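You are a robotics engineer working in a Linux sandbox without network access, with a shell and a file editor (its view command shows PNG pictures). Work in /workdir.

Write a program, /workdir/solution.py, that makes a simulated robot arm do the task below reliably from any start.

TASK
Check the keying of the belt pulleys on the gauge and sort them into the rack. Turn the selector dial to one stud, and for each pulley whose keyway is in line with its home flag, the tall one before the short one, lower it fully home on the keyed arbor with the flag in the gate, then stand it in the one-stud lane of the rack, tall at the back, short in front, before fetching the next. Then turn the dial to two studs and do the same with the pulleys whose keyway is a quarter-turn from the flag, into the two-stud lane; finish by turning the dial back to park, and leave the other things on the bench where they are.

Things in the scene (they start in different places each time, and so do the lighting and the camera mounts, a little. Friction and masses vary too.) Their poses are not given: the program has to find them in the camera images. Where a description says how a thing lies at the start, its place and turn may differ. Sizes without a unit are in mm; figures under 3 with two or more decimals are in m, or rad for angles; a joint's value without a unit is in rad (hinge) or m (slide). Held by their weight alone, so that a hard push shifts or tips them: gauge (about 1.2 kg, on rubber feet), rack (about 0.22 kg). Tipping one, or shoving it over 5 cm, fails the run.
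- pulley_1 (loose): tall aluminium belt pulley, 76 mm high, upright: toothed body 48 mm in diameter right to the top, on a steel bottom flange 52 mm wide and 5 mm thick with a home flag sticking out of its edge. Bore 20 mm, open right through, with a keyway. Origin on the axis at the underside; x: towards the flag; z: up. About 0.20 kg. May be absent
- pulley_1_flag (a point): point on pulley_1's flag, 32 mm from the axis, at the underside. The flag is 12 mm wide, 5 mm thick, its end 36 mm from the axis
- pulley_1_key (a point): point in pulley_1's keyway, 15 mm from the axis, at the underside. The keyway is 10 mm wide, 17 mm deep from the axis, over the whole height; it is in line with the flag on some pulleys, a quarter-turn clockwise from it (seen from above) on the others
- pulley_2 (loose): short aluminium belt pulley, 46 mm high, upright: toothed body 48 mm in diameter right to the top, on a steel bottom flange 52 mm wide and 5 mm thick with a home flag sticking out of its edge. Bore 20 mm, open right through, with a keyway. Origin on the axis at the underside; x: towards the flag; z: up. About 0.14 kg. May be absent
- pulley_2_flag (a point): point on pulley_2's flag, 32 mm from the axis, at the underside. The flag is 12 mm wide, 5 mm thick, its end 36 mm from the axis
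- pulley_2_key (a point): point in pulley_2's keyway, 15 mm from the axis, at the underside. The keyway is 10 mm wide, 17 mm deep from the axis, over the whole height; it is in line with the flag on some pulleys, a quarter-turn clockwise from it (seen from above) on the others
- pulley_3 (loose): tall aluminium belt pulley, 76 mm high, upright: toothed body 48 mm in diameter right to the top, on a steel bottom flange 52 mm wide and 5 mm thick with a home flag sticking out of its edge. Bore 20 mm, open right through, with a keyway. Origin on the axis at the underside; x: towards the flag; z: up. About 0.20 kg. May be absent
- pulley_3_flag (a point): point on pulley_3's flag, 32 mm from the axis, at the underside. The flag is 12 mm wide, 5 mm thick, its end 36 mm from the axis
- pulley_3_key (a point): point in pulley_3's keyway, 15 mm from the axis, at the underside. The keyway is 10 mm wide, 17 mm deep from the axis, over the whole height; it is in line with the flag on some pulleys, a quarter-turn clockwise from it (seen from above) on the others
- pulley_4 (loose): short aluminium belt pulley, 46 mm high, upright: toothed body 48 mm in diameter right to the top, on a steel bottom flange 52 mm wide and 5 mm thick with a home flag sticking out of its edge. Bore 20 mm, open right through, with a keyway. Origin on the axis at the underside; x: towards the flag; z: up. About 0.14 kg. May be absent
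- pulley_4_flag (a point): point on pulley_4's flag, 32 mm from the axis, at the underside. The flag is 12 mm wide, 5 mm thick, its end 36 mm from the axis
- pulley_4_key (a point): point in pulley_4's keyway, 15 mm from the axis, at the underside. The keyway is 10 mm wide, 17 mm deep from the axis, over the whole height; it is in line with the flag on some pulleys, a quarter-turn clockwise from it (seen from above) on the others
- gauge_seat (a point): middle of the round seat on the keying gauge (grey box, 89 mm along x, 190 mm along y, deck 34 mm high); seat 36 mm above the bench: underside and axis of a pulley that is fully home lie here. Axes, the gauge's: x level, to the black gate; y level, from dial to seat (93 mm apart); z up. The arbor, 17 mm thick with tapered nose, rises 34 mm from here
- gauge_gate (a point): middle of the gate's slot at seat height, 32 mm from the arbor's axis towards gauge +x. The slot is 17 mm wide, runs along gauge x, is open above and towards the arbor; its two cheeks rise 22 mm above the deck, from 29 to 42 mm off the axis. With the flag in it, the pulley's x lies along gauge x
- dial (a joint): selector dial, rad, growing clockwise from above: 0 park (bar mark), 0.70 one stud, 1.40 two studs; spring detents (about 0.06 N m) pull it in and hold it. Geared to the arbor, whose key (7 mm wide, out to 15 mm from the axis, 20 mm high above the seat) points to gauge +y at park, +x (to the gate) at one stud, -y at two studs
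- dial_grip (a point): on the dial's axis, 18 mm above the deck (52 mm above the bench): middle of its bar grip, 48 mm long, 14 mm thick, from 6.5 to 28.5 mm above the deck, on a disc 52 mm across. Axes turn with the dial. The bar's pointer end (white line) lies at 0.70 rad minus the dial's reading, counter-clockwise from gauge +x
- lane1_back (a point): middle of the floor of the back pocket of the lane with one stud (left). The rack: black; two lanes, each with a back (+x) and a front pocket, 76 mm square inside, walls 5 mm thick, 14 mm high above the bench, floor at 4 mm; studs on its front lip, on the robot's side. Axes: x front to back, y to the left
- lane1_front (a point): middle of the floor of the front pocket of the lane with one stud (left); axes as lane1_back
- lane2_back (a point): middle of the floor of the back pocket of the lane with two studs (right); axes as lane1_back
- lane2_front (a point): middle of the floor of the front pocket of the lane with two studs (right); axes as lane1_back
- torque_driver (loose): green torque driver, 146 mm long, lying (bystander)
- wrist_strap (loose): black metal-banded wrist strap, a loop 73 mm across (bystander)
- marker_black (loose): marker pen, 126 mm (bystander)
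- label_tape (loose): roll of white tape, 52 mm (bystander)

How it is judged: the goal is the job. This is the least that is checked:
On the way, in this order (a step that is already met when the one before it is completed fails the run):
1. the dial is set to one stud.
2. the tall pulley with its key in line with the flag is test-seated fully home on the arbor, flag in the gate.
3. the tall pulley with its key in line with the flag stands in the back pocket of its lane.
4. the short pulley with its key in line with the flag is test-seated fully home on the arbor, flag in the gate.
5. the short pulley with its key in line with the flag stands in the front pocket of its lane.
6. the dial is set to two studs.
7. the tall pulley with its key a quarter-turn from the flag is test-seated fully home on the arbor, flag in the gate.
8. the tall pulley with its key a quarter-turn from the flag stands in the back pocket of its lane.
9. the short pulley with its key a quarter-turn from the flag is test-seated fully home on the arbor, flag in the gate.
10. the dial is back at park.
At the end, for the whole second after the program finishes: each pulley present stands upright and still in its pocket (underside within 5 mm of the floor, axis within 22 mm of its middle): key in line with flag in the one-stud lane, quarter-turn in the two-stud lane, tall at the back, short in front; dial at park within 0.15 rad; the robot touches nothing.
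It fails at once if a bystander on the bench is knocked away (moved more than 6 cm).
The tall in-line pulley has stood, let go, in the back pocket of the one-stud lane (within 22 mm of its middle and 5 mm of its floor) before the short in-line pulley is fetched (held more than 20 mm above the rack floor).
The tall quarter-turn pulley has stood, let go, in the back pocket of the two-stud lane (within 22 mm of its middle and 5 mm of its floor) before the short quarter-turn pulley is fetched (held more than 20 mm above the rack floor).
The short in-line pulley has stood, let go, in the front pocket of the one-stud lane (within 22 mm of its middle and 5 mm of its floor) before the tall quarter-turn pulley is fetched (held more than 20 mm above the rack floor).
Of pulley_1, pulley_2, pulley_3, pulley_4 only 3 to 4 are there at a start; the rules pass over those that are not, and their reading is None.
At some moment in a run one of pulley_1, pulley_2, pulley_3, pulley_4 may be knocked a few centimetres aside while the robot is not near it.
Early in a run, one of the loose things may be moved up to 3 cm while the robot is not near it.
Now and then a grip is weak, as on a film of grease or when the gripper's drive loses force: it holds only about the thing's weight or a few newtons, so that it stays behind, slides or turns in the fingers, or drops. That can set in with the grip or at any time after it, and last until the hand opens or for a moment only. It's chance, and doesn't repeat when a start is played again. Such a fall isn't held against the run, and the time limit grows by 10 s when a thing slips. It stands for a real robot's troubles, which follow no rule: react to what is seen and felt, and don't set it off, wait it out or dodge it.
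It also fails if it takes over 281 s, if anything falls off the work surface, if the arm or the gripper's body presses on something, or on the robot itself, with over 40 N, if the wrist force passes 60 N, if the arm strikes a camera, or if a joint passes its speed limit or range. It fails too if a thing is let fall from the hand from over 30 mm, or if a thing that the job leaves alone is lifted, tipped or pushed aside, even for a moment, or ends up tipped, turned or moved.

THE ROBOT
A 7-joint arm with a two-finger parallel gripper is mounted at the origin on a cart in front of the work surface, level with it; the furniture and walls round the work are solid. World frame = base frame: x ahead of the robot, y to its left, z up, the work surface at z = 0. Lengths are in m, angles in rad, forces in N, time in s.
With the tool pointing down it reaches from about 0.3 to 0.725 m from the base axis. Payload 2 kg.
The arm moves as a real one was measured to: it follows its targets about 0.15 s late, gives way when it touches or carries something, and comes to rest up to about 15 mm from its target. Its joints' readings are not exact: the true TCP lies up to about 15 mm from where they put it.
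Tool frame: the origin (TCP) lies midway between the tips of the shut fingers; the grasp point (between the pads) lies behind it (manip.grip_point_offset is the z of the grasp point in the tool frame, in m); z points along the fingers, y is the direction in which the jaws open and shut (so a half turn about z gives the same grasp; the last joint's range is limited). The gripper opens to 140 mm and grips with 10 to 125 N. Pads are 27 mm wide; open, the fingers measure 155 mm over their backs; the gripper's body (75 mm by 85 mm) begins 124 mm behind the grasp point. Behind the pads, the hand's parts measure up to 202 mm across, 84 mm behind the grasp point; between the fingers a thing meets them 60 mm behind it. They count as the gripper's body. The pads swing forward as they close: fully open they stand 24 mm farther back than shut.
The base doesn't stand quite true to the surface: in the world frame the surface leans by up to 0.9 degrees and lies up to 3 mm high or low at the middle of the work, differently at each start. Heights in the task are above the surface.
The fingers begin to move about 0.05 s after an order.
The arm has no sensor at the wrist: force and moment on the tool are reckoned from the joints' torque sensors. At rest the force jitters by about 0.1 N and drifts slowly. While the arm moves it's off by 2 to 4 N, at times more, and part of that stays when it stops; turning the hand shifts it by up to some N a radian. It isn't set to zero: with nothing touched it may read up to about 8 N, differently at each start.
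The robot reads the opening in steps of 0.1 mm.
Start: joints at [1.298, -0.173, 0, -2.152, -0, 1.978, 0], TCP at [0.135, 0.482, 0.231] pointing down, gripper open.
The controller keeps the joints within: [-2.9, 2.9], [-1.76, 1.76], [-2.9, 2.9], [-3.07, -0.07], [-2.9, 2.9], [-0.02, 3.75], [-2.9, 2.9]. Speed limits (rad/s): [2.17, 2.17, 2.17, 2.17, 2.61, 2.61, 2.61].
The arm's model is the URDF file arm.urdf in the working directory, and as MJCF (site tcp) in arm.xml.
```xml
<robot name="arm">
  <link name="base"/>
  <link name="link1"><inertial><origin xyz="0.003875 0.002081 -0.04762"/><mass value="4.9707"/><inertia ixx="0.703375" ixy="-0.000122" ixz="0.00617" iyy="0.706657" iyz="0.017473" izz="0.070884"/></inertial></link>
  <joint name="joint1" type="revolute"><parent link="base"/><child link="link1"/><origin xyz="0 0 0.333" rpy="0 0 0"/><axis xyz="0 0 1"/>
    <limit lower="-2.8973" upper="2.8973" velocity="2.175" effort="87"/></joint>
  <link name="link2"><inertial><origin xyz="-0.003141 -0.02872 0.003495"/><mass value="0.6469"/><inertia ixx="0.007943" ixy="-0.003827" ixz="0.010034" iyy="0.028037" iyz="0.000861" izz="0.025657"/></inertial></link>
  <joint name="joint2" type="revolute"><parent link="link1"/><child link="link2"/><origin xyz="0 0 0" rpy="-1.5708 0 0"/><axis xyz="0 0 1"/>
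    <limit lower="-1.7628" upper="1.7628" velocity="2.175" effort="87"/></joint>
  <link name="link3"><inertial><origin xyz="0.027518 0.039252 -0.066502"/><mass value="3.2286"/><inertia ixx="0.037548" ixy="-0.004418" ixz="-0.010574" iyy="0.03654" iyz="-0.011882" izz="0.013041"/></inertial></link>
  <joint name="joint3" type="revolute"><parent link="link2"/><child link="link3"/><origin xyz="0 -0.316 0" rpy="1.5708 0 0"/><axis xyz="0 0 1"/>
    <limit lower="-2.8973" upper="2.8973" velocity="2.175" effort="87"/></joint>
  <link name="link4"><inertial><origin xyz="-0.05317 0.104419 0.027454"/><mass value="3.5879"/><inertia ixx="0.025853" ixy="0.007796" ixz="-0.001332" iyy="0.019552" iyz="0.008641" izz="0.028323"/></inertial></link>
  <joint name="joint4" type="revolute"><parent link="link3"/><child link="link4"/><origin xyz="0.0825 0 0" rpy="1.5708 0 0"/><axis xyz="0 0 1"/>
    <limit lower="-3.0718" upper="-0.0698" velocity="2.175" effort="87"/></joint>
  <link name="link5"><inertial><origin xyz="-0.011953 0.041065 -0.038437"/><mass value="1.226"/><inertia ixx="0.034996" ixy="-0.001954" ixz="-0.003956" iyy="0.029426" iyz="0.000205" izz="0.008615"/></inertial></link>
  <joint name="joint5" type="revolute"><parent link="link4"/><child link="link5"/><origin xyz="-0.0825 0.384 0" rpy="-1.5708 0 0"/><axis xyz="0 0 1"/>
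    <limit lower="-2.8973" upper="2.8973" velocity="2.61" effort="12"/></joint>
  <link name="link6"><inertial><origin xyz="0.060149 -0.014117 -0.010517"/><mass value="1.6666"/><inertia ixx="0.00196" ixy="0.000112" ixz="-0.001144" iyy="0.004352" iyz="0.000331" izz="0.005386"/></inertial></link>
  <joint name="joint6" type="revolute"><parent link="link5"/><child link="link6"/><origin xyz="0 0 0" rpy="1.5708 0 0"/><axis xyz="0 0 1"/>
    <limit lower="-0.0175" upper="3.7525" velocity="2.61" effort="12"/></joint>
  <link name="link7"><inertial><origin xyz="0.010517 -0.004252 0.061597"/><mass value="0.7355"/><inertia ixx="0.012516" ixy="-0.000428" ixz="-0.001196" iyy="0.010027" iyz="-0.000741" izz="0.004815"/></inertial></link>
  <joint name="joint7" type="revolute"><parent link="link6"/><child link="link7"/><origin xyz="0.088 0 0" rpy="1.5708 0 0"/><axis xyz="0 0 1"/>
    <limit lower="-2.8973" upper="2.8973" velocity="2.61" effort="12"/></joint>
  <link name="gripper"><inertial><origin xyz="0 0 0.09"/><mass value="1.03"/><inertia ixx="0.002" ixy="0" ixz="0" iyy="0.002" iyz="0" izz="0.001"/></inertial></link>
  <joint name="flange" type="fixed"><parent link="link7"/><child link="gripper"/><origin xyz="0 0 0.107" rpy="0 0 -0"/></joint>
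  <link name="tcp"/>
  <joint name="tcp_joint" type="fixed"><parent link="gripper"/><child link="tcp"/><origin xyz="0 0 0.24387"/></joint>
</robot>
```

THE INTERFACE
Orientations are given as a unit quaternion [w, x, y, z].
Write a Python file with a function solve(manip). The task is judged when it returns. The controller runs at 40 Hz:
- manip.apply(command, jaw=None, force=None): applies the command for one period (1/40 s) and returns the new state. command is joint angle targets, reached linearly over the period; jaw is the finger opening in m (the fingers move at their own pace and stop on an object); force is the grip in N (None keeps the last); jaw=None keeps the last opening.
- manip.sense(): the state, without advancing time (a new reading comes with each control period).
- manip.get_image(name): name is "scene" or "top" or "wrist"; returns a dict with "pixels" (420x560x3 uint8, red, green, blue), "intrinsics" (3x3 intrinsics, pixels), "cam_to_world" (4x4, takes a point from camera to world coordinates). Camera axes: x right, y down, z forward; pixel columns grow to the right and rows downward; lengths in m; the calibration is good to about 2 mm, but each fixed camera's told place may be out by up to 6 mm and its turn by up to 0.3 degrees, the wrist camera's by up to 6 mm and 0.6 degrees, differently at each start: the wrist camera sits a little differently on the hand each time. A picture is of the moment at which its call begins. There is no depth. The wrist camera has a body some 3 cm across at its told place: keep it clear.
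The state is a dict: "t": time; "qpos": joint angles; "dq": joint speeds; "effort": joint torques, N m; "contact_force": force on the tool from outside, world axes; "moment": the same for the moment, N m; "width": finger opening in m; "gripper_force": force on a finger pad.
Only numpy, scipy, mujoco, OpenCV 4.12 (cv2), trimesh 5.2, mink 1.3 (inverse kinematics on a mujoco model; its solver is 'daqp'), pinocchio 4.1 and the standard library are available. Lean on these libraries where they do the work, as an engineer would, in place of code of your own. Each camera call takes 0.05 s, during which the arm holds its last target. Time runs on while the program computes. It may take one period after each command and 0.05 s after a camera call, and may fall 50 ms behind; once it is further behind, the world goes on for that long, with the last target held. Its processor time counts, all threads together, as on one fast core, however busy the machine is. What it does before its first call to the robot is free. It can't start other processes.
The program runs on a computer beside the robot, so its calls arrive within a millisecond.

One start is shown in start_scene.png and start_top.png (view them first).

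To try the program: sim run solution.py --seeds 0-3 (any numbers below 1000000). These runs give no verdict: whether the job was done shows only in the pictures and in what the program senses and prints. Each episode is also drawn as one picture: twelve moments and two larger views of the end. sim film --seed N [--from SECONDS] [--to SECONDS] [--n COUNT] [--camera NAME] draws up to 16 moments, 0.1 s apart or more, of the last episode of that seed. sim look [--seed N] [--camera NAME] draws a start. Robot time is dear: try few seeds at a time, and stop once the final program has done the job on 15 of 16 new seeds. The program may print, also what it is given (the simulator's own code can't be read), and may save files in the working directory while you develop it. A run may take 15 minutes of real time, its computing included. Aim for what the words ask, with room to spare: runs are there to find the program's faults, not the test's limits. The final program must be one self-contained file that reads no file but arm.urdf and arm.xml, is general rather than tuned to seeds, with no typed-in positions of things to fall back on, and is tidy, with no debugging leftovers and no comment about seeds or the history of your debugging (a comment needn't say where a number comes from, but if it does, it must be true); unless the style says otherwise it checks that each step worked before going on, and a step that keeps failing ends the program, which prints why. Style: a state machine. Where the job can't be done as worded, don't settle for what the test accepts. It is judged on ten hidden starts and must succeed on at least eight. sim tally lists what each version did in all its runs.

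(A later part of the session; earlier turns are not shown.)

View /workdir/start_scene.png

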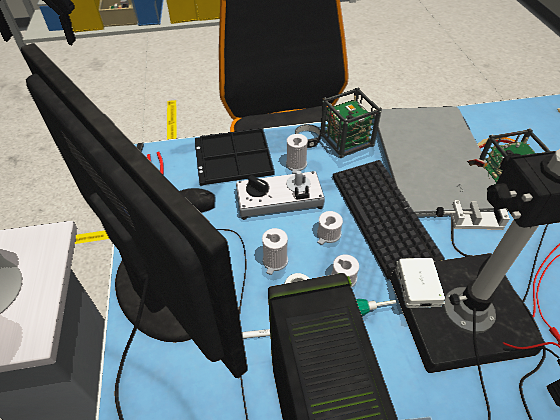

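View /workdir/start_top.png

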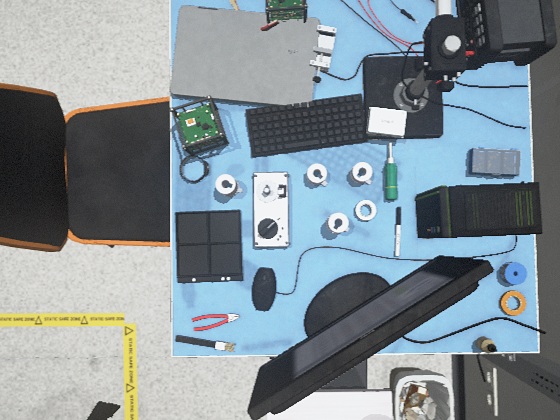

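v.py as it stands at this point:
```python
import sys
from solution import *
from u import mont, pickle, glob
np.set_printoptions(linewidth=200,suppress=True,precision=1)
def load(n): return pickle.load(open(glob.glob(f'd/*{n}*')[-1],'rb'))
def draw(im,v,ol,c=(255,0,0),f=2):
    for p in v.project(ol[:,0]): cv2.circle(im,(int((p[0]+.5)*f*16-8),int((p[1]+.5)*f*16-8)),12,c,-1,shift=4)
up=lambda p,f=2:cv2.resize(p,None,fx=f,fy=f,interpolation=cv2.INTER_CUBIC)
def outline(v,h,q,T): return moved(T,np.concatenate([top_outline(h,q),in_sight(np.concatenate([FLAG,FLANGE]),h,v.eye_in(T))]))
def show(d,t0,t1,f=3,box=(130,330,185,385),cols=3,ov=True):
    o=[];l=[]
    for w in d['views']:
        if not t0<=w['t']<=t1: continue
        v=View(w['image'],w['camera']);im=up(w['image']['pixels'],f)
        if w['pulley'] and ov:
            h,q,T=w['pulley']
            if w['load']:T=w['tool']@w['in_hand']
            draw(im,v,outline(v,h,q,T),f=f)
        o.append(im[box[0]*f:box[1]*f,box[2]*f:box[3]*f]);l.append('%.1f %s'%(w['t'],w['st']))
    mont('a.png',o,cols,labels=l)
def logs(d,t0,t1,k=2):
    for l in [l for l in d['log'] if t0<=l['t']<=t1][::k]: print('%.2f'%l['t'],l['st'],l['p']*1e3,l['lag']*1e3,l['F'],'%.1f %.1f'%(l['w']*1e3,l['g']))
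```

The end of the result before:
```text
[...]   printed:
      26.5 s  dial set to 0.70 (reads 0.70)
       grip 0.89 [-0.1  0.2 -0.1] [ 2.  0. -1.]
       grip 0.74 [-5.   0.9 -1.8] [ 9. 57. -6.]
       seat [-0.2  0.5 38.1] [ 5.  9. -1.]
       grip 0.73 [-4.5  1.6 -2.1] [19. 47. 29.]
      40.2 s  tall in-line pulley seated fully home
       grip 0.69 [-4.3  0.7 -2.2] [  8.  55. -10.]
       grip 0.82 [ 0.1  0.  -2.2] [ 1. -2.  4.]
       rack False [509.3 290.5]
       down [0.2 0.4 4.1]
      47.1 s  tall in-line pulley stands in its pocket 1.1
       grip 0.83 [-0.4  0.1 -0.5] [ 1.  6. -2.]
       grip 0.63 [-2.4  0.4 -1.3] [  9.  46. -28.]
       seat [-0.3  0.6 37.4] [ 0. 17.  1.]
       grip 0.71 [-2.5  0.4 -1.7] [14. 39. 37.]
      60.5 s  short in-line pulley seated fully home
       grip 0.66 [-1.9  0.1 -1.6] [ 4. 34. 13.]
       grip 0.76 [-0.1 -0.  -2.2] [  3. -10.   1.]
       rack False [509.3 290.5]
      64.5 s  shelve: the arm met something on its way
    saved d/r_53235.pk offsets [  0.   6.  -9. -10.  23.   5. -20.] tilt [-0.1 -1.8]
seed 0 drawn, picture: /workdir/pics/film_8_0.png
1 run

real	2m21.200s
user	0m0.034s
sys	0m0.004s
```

```bash
cd /workdir; python -c "
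from v import *
d=load(53235);show(d,31,70,f=2,cols=5);logs(d,30.5,32,2);logs(d,37.5,40.5,3);logs(d,44,46,3);logs(d,63,65,2)"
```

View /workdir/pics/a.png

```text
30.50 grip [689.3 -97.4  51.8] [-0.3  0.4 -0.4] [ 3.7  2.4 -2.8] 46.9 39.6
30.55 grip [689.3 -97.4  51.8] [-0.3  0.4 -0.4] [ 3.6  1.4 -2. ] 46.9 39.7
30.60 grip [689.3 -97.4  51.8] [-0.4  0.3 -0.4] [ 3.8  1.6 -1.6] 46.9 39.7
30.65 grip [689.3 -97.4  51.8] [-0.3  0.4 -0.4] [ 3.7  1.8 -2. ] 46.9 39.7
30.70 grip [689.3 -97.4  51.8] [-0.3  0.3 -0.4] [ 3.7  1.8 -1.8] 46.9 39.7
30.75 grip [689.3 -97.4  51.8] [-0.3  0.4 -0.4] [ 3.4  1.9 -1.6] 46.9 39.7
30.80 grip [689.3 -97.4  51.8] [-0.3  0.4 -0.4] [ 3.6  1.8 -1.8] 46.9 39.7
30.85 grip [689.3 -97.4  51.8] [-0.3  0.4 -0.4] [ 3.8  1.8 -1.5] 46.9 39.7
30.90 grip [689.3 -97.4  51.8] [-0.3  0.4 -0.4] [ 3.6  1.8 -1.3] 46.9 39.7
30.95 grip [689.3 -97.4  51.8] [-0.3  0.4 -0.4] [ 3.4  1.7 -1.3] 46.9 39.7
31.00 grip [689.3 -97.4  51.8] [-0.3  0.4 -0.4] [ 3.5  1.6 -1.3] 46.9 39.7
31.10 lift [689.3 -97.4  51.8] [-0.3  0.3 -0.4] [ 3.5  1.8 -1.2] 46.9 39.7
31.15 lift [689.3 -97.4  51.8] [-0.3  0.3 -0.4] [ 3.7  1.6 -1.2] 46.9 39.7
31.20 lift [689.3 -97.4  51.9] [-0.4  0.4 -0.2] [ 3.9  1.7 -3.4] 46.9 39.6
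31.25 lift [689.3 -97.4  52.1] [-0.3  0.4  0.3] [ 4.5  1.9 -5.7] 46.9 39.8
31.30 lift [688.9 -97.4  52.7] [0.  0.3 1.2] [ 3.5  1.8 -6.8] 46.9 39.8
31.35 lift [688.6 -97.3  54.5] [0.3 0.2 1.8] [ 2.3  1.5 -6.2] 46.9 39.8
31.40 lift [688.6 -97.3  57.8] [0.4 0.2 2. ] [ 3.6  2.2 -7.8] 46.9 39.8
31.45 lift [688.8 -97.3  62.4] [0.2 0.3 1.7] [ 1.4  1.7 -7.2] 46.9 39.8
31.50 lift [689.  -97.3  68.1] [0.  0.2 1.3] [ 1.1  1.2 -6.9] 46.9 39.8
31.55 lift [689.1 -97.3  74.8] [-0.1  0.3  0.7] [ 0.6  0.6 -7.2] 46.9 39.8
31.60 lift [689.1 -97.3  82. ] [-0.1  0.2  0.2] [ 2.1  2.5 -7. ] 46.9 39.8
31.65 lift [689.1 -97.3  89.6] [-0.1  0.2 -0.2] [ 2.6  1.8 -6.6] 46.9 39.8
31.70 lift [688.9 -97.2  97.3] [ 0.1  0.2 -0.4] [ 2.9  2.2 -5.3] 46.9 39.8
31.75 lift [688.8 -97.2 105. ] [ 0.2  0.1 -0.6] [ 1.3  2.2 -6.2] 46.9 39.8
31.80 lift [688.7 -97.2 112.3] [ 0.3  0.1 -0.5] [ 2.   0.6 -4.9] 46.9 39.8
31.85 lift [688.6 -97.2 119.3] [ 0.4  0.1 -0.4] [ 4.   1.4 -6. ] 46.9 39.8
31.90 lift [688.6 -97.1 125.6] [ 0.4  0.1 -0.4] [ 3.7  1.1 -4.7] 46.9 39.8
31.95 lift [688.6 -97.1 131.2] [ 0.3  0.1 -0.2] [ 1.4  1.7 -4.7] 46.9 39.8
32.00 lift [688.7 -97.1 135.9] [ 0.3  0.  -0.1] [ 2.2  3.8 -5.6] 46.9 39.8
37.50 test_seat [651.6 131.   89.3] [-0.4 -0.2 -7.8] [0.6 0.7 4.4] 46.9 40.6
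37.58 test_seat [651.6 131.   89.3] [-0.4 -0.2 -7.8] [0.4 0.8 4.5] 46.9 40.6
37.65 test_seat [651.6 131.   89.3] [-0.4 -0.2 -7.8] [0.4 0.8 4.6] 46.9 40.6
37.73 test_seat [651.6 131.   89.2] [-0.3 -0.2 -7.8] [0.4 0.7 4.4] 46.9 40.6
37.80 test_seat [651.6 131.   89.3] [-0.3 -0.2 -7.8] [0.3 0.8 4.4] 46.9 40.6
37.88 test_seat [651.6 131.   89.2] [-0.3 -0.2 -7.7] [0.4 0.7 4.5] 46.9 40.6
38.00 test_seat [651.6 131.   89.3] [-0.4 -0.2 -7.8] [0.6 0.9 3.1] 46.9 40.5
38.08 test_seat [651.9 131.1  90. ] [-0.5 -0.2 -5.9] [ 1.   1.9 -5.3] 46.9 39.9
38.15 test_seat [651.8 131.1  89.7] [-0.3 -0.1 -1.7] [ 2.  -0.9 -5.1] 46.9 40.1
38.23 test_seat [652.2 131.1  89.5] [-0.6 -0.1 -0.3] [ 1.6 -1.6 -0.8] 46.9 40.3
38.30 test_seat [651.8 131.   90.1] [-0.3  0.  -0.8] [ 4.2  1.8 -6.7] 46.9 39.9
38.42 test_seat [651.7 131.   90.1] [-0.2  0.  -0.8] [ 4.   1.5 -5.6] 46.9 39.9
38.50 test_seat [651.7 131.   90. ] [-0.1  0.  -0.7] [ 3.4  2.2 -4. ] 51.1 0.0
38.58 test_seat [651.7 130.9  89.9] [-0.1  0.  -0.7] [ 3.6  2.1 -3.6] 55.5 0.0
38.65 test_seat [651.7 131.   90. ] [-0.1  0.  -0.7] [ 2.9  2.4 -4.3] 60.1 0.0
38.73 test_seat [651.7 131.   89.9] [-0.1  0.  -0.7] [ 3.2  2.2 -3.9] 64.6 0.0
38.80 test_seat [651.7 131.   90. ] [-0.1  0.  -0.7] [ 3.2  1.9 -4.4] 66.0 0.0
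38.88 test_seat [651.7 131.   89.9] [-0.1  0.  -0.7] [ 3.3  1.9 -4.2] 66.0 0.0
38.95 test_seat [651.7 131.   89.9] [-0.1  0.  -0.7] [ 3.7  2.6 -4.3] 66.0 0.0
39.02 test_seat [651.7 130.9  89.9] [-0.1  0.  -0.6] [ 3.4  2.6 -4.1] 66.0 0.0
39.10 test_seat [651.7 131.   90. ] [-0.1  0.  -0.7] [ 2.9  3.3 -3.7] 66.0 0.0
39.17 test_seat [651.7 131.   89.9] [-0.1  0.  -0.7] [ 2.9  3.3 -4. ] 66.0 0.0
39.25 test_seat [651.7 131.   89.9] [-0.1  0.  -0.7] [ 2.6  3.2 -3.9] 66.0 0.0
39.38 test_seat [651.7 131.   89.9] [-0.1  0.  -0.7] [ 2.7  3.5 -3.8] 64.8 0.0
39.45 test_seat [651.7 131.   90. ] [-0.1  0.  -0.7] [ 2.8  2.9 -3.8] 60.4 0.0
39.52 test_seat [651.7 131.   90. ] [-0.1  0.  -0.7] [ 2.7  3.4 -3.7] 55.8 0.0
39.60 test_seat [651.7 130.9  89.9] [-0.1  0.1 -0.7] [ 2.8  3.6 -3.6] 51.4 0.0
39.67 test_seat [651.8 131.   90.1] [-0.2  0.  -0.9] [ 0.8  3.3 -0.6] 47.7 26.5
39.75 test_seat [651.8 131.   90.3] [-0.2 -0.  -1. ] [ 2.3  3.2 -0.3] 46.9 39.6
39.83 test_seat [651.8 131.   90.3] [-0.2 -0.  -1. ] [ 2.4  3.2 -0.1] 46.9 39.7
39.90 test_seat [651.8 131.   90.3] [-0.3 -0.  -1. ] [ 2.4  3.4 -0.2] 46.9 39.7
39.98 test_seat [651.8 131.   90.2] [-0.2 -0.  -1. ] [ 2.3  3.4 -0.2] 46.9 39.7
40.05 test_seat [651.8 131.   90.3] [-0.2 -0.  -1. ] [ 2.2  3.5 -0.2] 46.9 39.7
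40.12 test_seat [651.9 131.   90.3] [-0.3 -0.  -1. ] [ 1.8  3.3 -1.2] 46.9 39.6
40.20 test_seat [651.9 131.   90.3] [-0.3 -0.  -1.1] [ 2.   3.4 -1.1] 46.9 39.6
40.33 lift [651.9 131.   90.4] [-0.3 -0.  -1.1] [ 2.1  2.9 -2.6] 46.9 39.5
40.40 lift [652.  131.   90.5] [-0.4 -0.  -0.7] [ 1.6  2.9 -4.3] 46.9 39.7
40.48 lift [651.9 131.   91.8] [-0.4 -0.   1.1] [ 1.9  3.3 -8. ] 46.9 39.8
44.00 shelve [552.9 328.5  89.1] [-0.  -0.3  1.2] [-2.5  0.2 -6. ] 46.9 39.8
44.08 shelve [552.8 328.5  81.9] [-0.  -0.3  1.1] [-2.9  2.  -7.3] 46.9 39.8
44.15 shelve [552.8 328.4  76.1] [ 0.  -0.2  1.1] [-2.   2.6 -8.2] 46.9 39.8
44.23 shelve [552.7 328.4  71.9] [ 0.1 -0.2  1. ] [-2.1  1.5 -5.9] 46.9 39.8
44.30 shelve [552.6 328.3  69.4] [ 0.2 -0.1  1. ] [-2.4  2.8 -7.3] 46.9 39.8
44.38 shelve [552.5 328.2  68.6] [ 0.3 -0.1  0.7] [-3.7  1.4 -7.3] 46.9 39.8
44.45 shelve [552.5 328.2  68.6] [ 0.3 -0.   0.5] [-2.4  2.3 -6.9] 46.9 39.8
44.52 shelve [552.6 328.3  67.4] [ 0.3 -0.1 -0.2] [-2.1  2.5 -5.9] 46.9 39.8
44.60 shelve [552.7 328.4  65.4] [ 0.1 -0.2  0. ] [-1.8  1.2 -3.6] 46.9 39.8
44.67 shelve [552.8 328.4  62.9] [ 0.1 -0.2  0.6] [-2.4  3.3 -5.8] 46.9 39.8
44.75 shelve [552.6 328.3  60.6] [ 0.2 -0.1  1. ] [-3.   2.2 -7.8] 46.9 39.8
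44.83 shelve [552.6 328.3  59.4] [ 0.2 -0.1  0.4] [-1.2  2.1 -4.7] 46.9 39.8
44.90 shelve [553.1 328.5  59.3] [-0.2 -0.4 -1.5] [-2.2  0.6 -0.8] 46.9 40.2
44.98 shelve [553.1 328.6  59.3] [-0.2 -0.4 -3.3] [-1.7  0.5 -0.7] 46.9 40.2
45.05 shelve [553.  328.5  59.2] [-0.2 -0.3 -4.9] [-2.1  0.1  0.7] 46.9 40.4
45.12 shelve [553.  328.5  59.2] [-0.2 -0.3 -5. ] [-2.4 -0.4 -0.2] 46.9 40.4
45.20 shelve [553.3 328.7  59.6] [-0.4 -0.4 -2.9] [-1.   1.8 -6.3] 46.9 39.8
45.27 shelve [553.3 328.7  59.5] [-0.3 -0.2 -0.2] [-1.3  1.  -7.3] 48.2 16.7
45.35 shelve [552.9 328.4  57.9] [0.1 0.1 1.4] [-2.8  1.4 -4.6] 52.5 0.0
45.42 shelve [552.7 328.3  57.2] [0.3 0.2 2.1] [-2.6  0.4 -3.4] 57.1 0.0
45.50 shelve [553.  328.5  57.8] [0.1 0.  1.5] [-2.6  1.  -3.2] 61.6 0.0
45.58 shelve [553.1 328.6  58.4] [-0.1 -0.   0.8] [-2.2  1.5 -2.8] 65.8 0.0
45.65 shelve [553.2 328.6  58.8] [-0.1 -0.1  0.4] [-2.4  1.4 -3.7] 66.0 0.0
45.73 shelve [553.2 328.6  58.8] [-0.1 -0.1  0.4] [-2.1  1.5 -3.2] 66.0 0.0
45.80 shelve [553.2 328.6  58.9] [-0.2 -0.1  0.3] [-2.4  1.3 -3.2] 66.0 0.0
45.88 check_pocket [553.2 328.6  58.8] [-0.1 -0.1  0.4] [-2.3  2.1 -3.1] 66.0 0.0
45.95 check_pocket [553.2 328.7  58.9] [-0.1 -0.1  0.4] [-2.1  2.3 -3.5] 66.0 0.0
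63.00 shelve [508.6 292.9 116.2] [ 1.2 -2.1 -0.2] [-0.9  1.7 -5.5] 46.1 39.7
63.05 shelve [502.3 299.9 116.3] [ 1.2 -2.  -0.3] [-2.2  0.2 -3.6] 46.1 39.7
63.10 shelve [496.5 306.2 116.3] [ 1.2 -1.8 -0.2] [-2.   1.9 -3.6] 46.1 39.7
63.15 shelve [491.3 311.9 116.3] [ 1.2 -1.7 -0.2] [-3.7  0.2 -5.9] 46.1 39.7
63.20 shelve [486.7 316.9 116.3] [ 1.2 -1.5 -0.2] [-3.8  1.2 -4.4] 46.1 39.7
63.25 shelve [482.8 321.3 116.3] [ 1.2 -1.4 -0.2] [-2.3  1.1 -7. ] 46.1 39.7
63.30 shelve [479.4 324.9 116.3] [ 1.2 -1.2 -0.3] [-1.9  1.7 -5.8] 46.1 39.7
63.35 shelve [476.7 327.8 116.3] [ 1.2 -1.1 -0.3] [-2.8  3.2 -4.6] 46.1 39.7
63.40 shelve [474.6 330.  116.2] [ 1.2 -0.9 -0.2] [-3.3  1.3 -4.5] 46.1 39.7
63.45 shelve [473.1 331.7 116.2] [ 1.1 -0.9 -0.2] [-3.4  2.1 -5.6] 46.1 39.7
63.50 shelve [472.1 332.9 116. ] [ 1.  -0.9 -0. ] [-3.  -1.8 -6. ] 46.1 39.7
63.55 shelve [471.6 333.7 116.1] [ 0.9 -0.9 -0.1] [-3.4  0.5 -5.4] 46.1 39.7
63.60 shelve [471.6 333.8 116.1] [ 0.6 -0.7 -0.1] [-2.2  0.1 -4.9] 46.1 39.7
63.65 shelve [471.8 333.7 116.1] [ 0.4 -0.5 -0.1] [-2.9 -0.7 -5.3] 46.1 39.7
63.70 shelve [471.9 333.6 116.1] [ 0.3 -0.4 -0.1] [-2.2 -1.  -5. ] 46.1 39.7
63.75 shelve [471.9 333.6 116.1] [ 0.3 -0.4 -0.1] [-2.8 -0.8 -5.4] 46.1 39.7
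63.80 shelve [471.9 333.6 116.1] [ 0.2 -0.4 -0.1] [-2.3 -0.8 -5.5] 46.1 39.7
63.90 shelve [471.9 333.6 116.1] [ 0.3 -0.4 -0. ] [-1.9 -0.5 -5.5] 46.1 39.7
63.95 shelve [471.9 333.6 116.1] [ 0.3 -0.4 -0.1] [-2.  -0.5 -5.4] 46.1 39.7
64.00 shelve [471.8 333.5 116.1] [ 0.3 -0.4 -0.1] [-2.1 -0.9 -5.4] 46.1 39.7
64.05 shelve [471.8 333.5 115.9] [ 0.3 -0.4 -0.2] [-2.1 -0.5 -4.5] 46.1 39.7
64.10 shelve [471.7 333.5 115.2] [ 0.4 -0.3 -0.4] [-3.5 -0.7 -4.8] 46.1 39.7
64.15 shelve [471.7 333.4 113.8] [ 0.5 -0.2 -0.5] [-4.6  0.4 -3.8] 46.1 39.7
64.20 shelve [471.6 333.3 111.5] [ 0.5 -0.2 -0.5] [-1.8  1.2 -3.7] 46.1 39.7
64.25 shelve [471.6 333.3 108.3] [ 0.5 -0.2 -0.2] [-3.5  1.  -3.3] 46.1 39.7
64.30 shelve [471.6 333.3 104.1] [ 0.5 -0.2  0.1] [-3.3  0.2 -1.7] 46.1 39.7
64.35 shelve [471.7 333.4  99.3] [ 0.4 -0.2  0.5] [-3.2  1.  -3. ] 46.1 39.7
64.40 shelve [471.8 333.4  93.9] [ 0.4 -0.2  0.9] [-1.5  0.7 -3.8] 46.1 39.7
64.45 shelve [471.9 333.5  88.2] [ 0.3 -0.3  1.2] [-5.1  1.  -4.6] 46.1 39.7
64.50 shelve [472.  333.5  82.2] [ 0.1 -0.3  1.3] [-3.1  3.6 -5.5] 46.1 39.7
64.55 shelve [472.8 334.2  78.1] [-0.7 -1.  -0.6] [-8.2 -2.2 22.7] 46.1 62.0
64.60 recover [474.1 335.1  78.9] [-1.9 -1.9 -7.4] [-4.8 -0.8  6.5] 46.1 46.5
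64.65 recover [474.7 335.6  79.5] [-2.5 -2.2 -9.3] [-6.2 -1.1 -2.6] 46.1 46.1
64.70 recover [474.9 335.7  80.3] [-2.5 -2.1 -7. ] [-2.5  1.2 -4.2] 46.1 39.8
```

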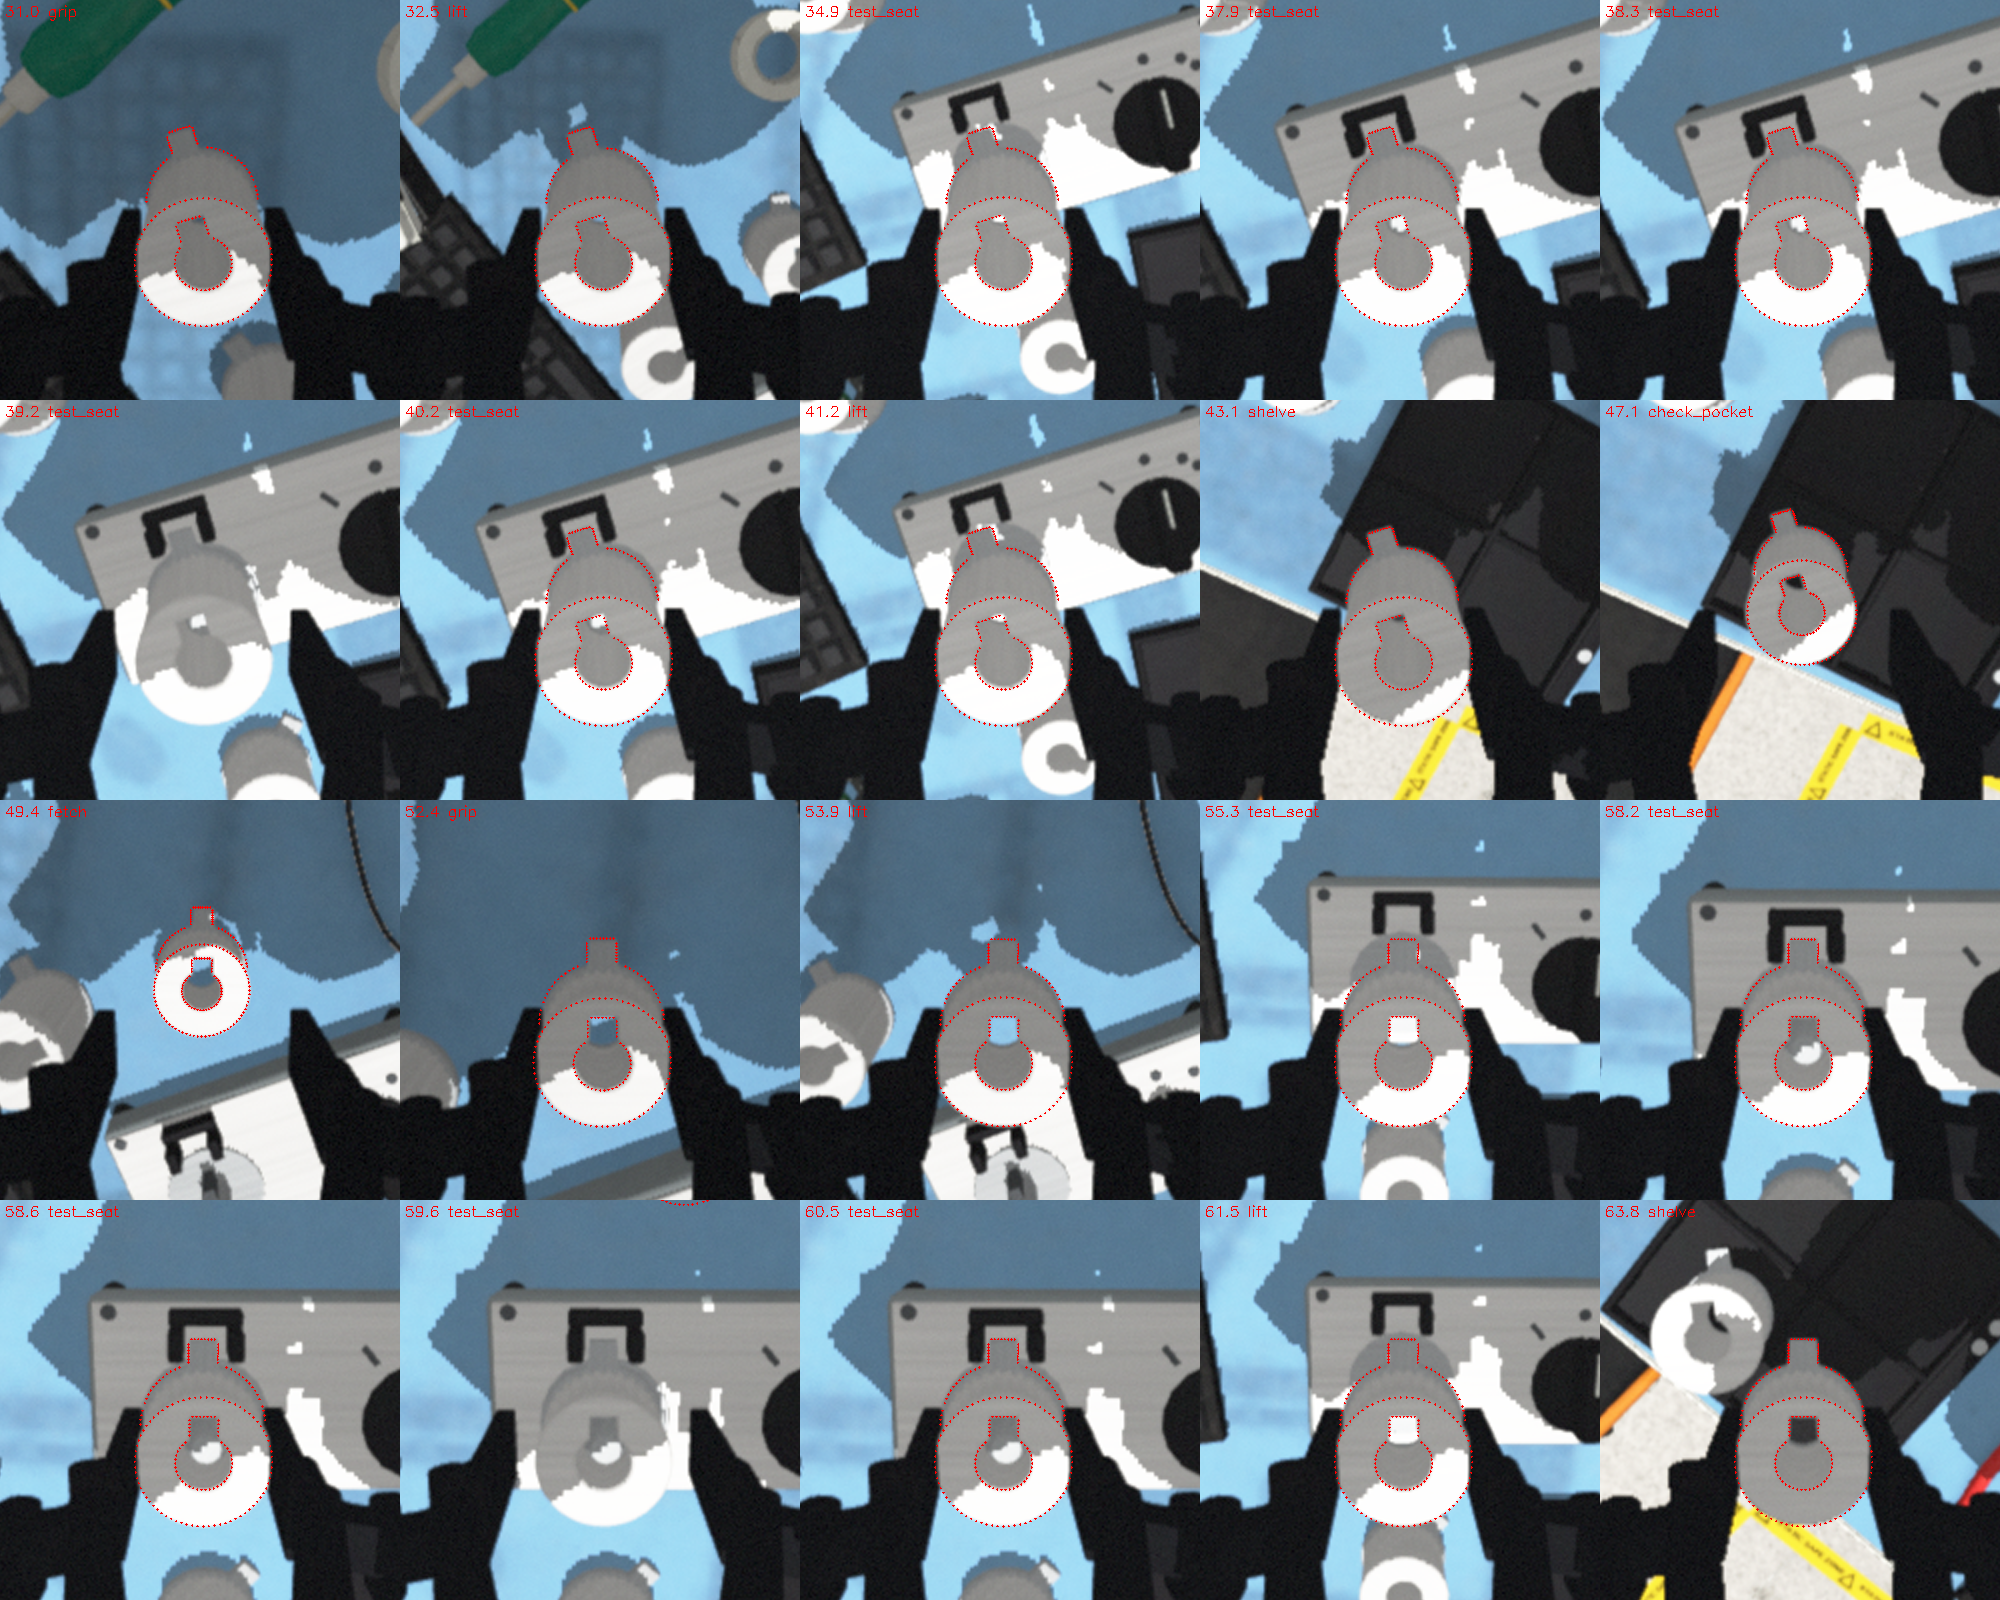

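```bash
cd /workdir; sim film --seed 0 --from 64.2 --to 64.7 --n 4 --camera scene; sim film --seed 0 --from 64.2 --to 64.7 --n 4 --camera wrist;  sim film --seed 0 --from 64.5 --to 64.6 --n 1 --camera top
```

```text
picture: /workdir/pics/part_0_0.png
picture: /workdir/pics/part_1_0.png
picture: /workdir/pics/part_2_0.png
```

View /workdir/pics/part_0_0.png

View /workdir/pics/part_1_0.png

View /workdir/pics/part_2_0.png

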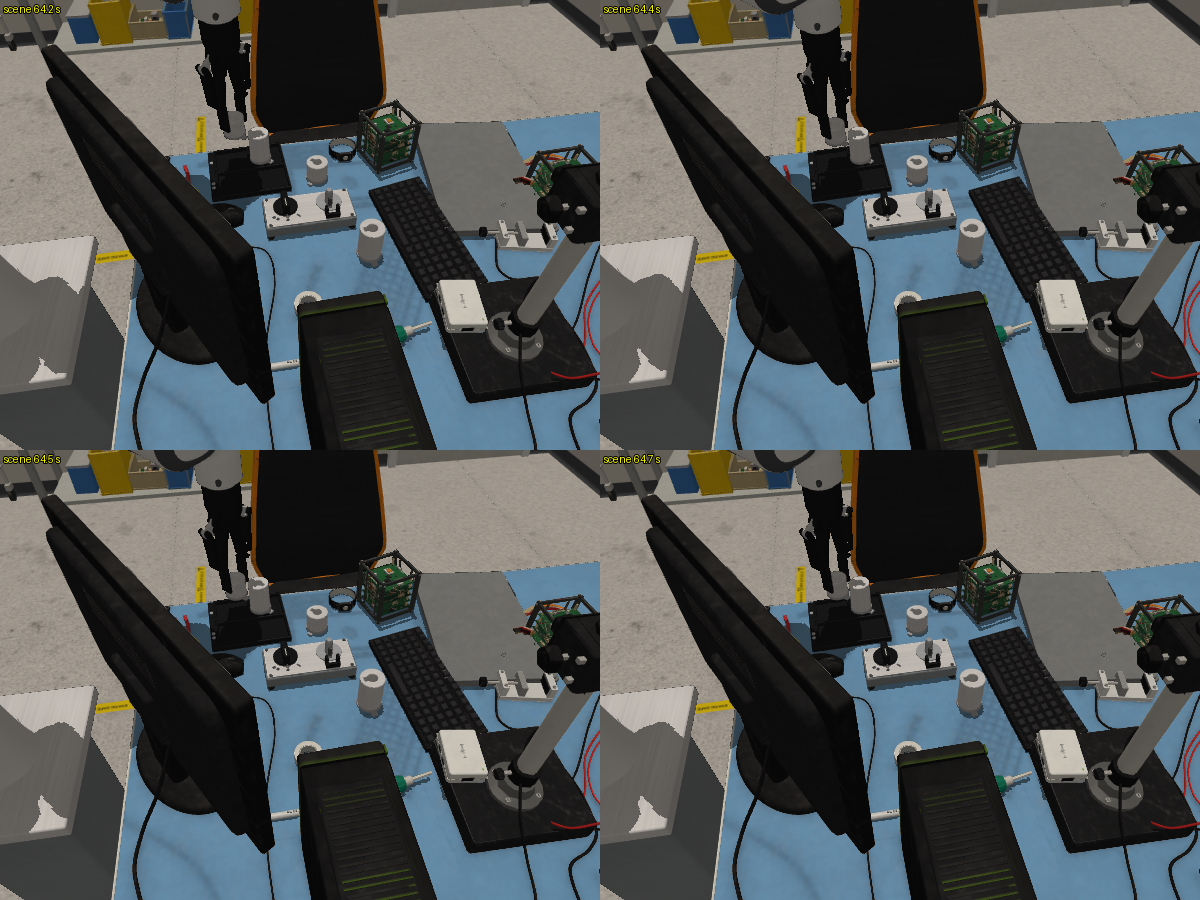

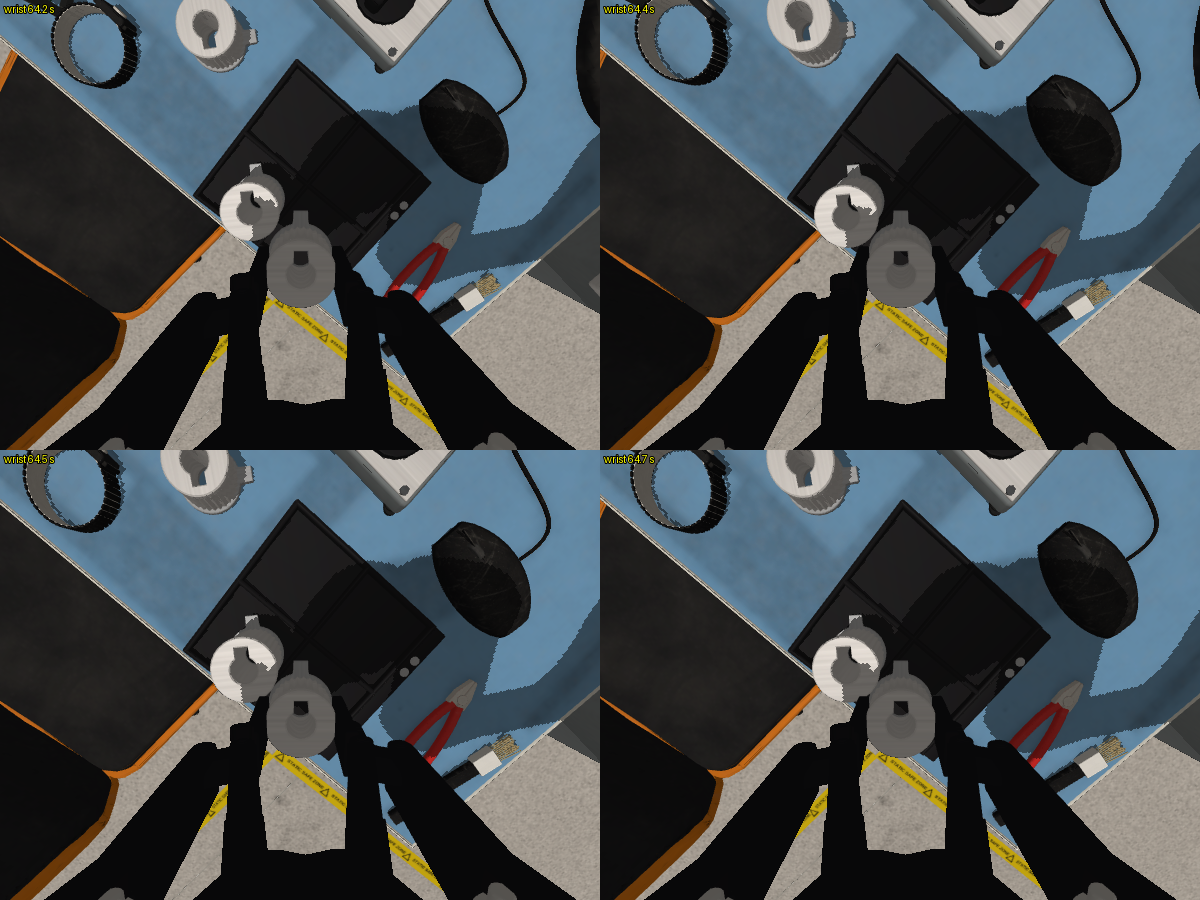

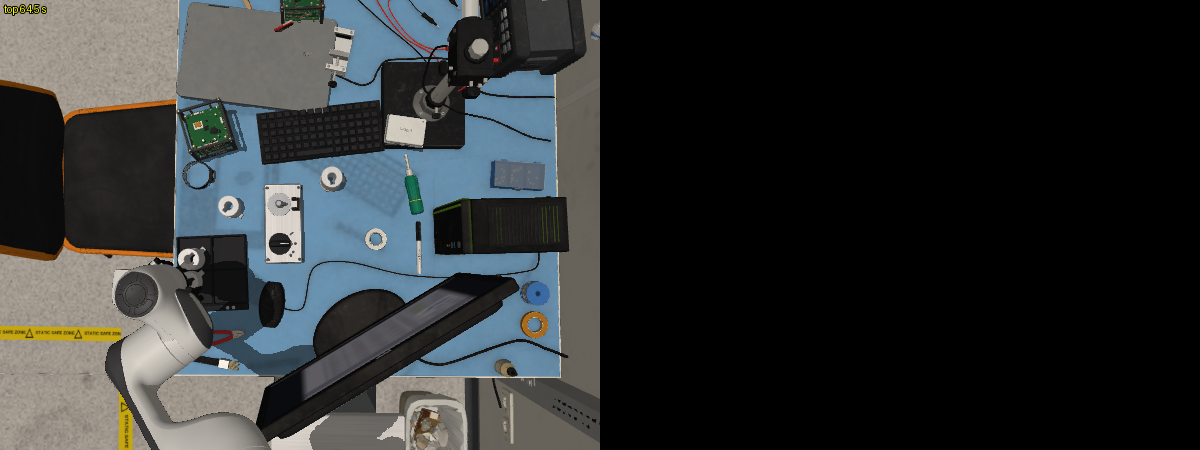

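```bash
cd /workdir; sim film --seed 0 --from 47 --to 62 --n 16 --camera scene; python -c "
from v import *
d=load(53235)
for w in d['views']:
    v=View(w['image'],w['camera'])
    if w['rack'] is None or w['t']<15: continue
    s,T=v.search(v.grey,RACK,w['rack'][:2,3],.05,yaw_of(w['rack'])+np.arange(-6,7)*.03)[0]
    f,T=v.refine(v.grey,RACK,T,[.003,.003,0,0,0,.03])
    print(round(w['t'],1),w['st'],round(s,2),round(v.support(v.grey,moved(T,RACK),8).mean(),2),T[:2,3]*1e3,round(yaw_of(T),3))
"
```

View /workdir/pics/part_3_0.png

```text
picture: /workdir/pics/part_3_0.png
15.7 inspect_pulleys 0.34 0.28 [510.9 284.5] -0.071
17.5 inspect_pulleys 0.88 0.76 [509.5 289.7] -0.049
18.9 inspect_rack 0.89 0.86 [509.3 290.5] -0.059
20.8 turn_dial 0.51 0.44 [508.6 286.3] -0.06
26.5 turn_dial 0.23 0.19 [548.8 278.2] -0.138
28.4 fetch 0.35 0.33 [514.9 273.5] -0.154
31.0 grip 0.1 0.08 [542.2 256.6] -0.242
32.5 lift 0.21 0.18 [508.6 271.7] -0.072
34.9 test_seat 0.63 0.51 [511.7 285. ] -0.072
37.9 test_seat 0.69 0.58 [512.  284.3] -0.068
38.3 test_seat 0.68 0.52 [512.4 284.1] -0.061
39.2 test_seat 0.52 0.42 [512.4 284.1] -0.06
40.2 test_seat 0.69 0.57 [512.2 284.3] -0.066
41.2 lift 0.63 0.51 [511.6 285.2] -0.071
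43.1 shelve 0.71 0.57 [509.1 290.8] -0.058
47.1 check_pocket 0.75 0.59 [508.9 290.6] -0.057
49.4 fetch 0.3 0.26 [511.2 282.2] -0.079
52.4 grip 0.2 0.16 [509.3 261.9] -0.26
53.9 lift 0.43 0.38 [497.5 284.2] -0.002
55.3 test_seat 0.41 0.3 [501.2 286.6] 0.038
58.2 test_seat 0.3 0.22 [502.2 284.8] 0.029
58.6 test_seat 0.3 0.27 [502.9 283.4] -0.005
59.6 test_seat 0.28 0.24 [502.3 284.8] 0.032
60.5 test_seat 0.29 0.28 [502.4 283.4] -0.013
61.5 lift 0.39 0.36 [502.  284.8] -0.002
63.8 shelve 0.62 0.54 [496.6 293.5] 0.035
```

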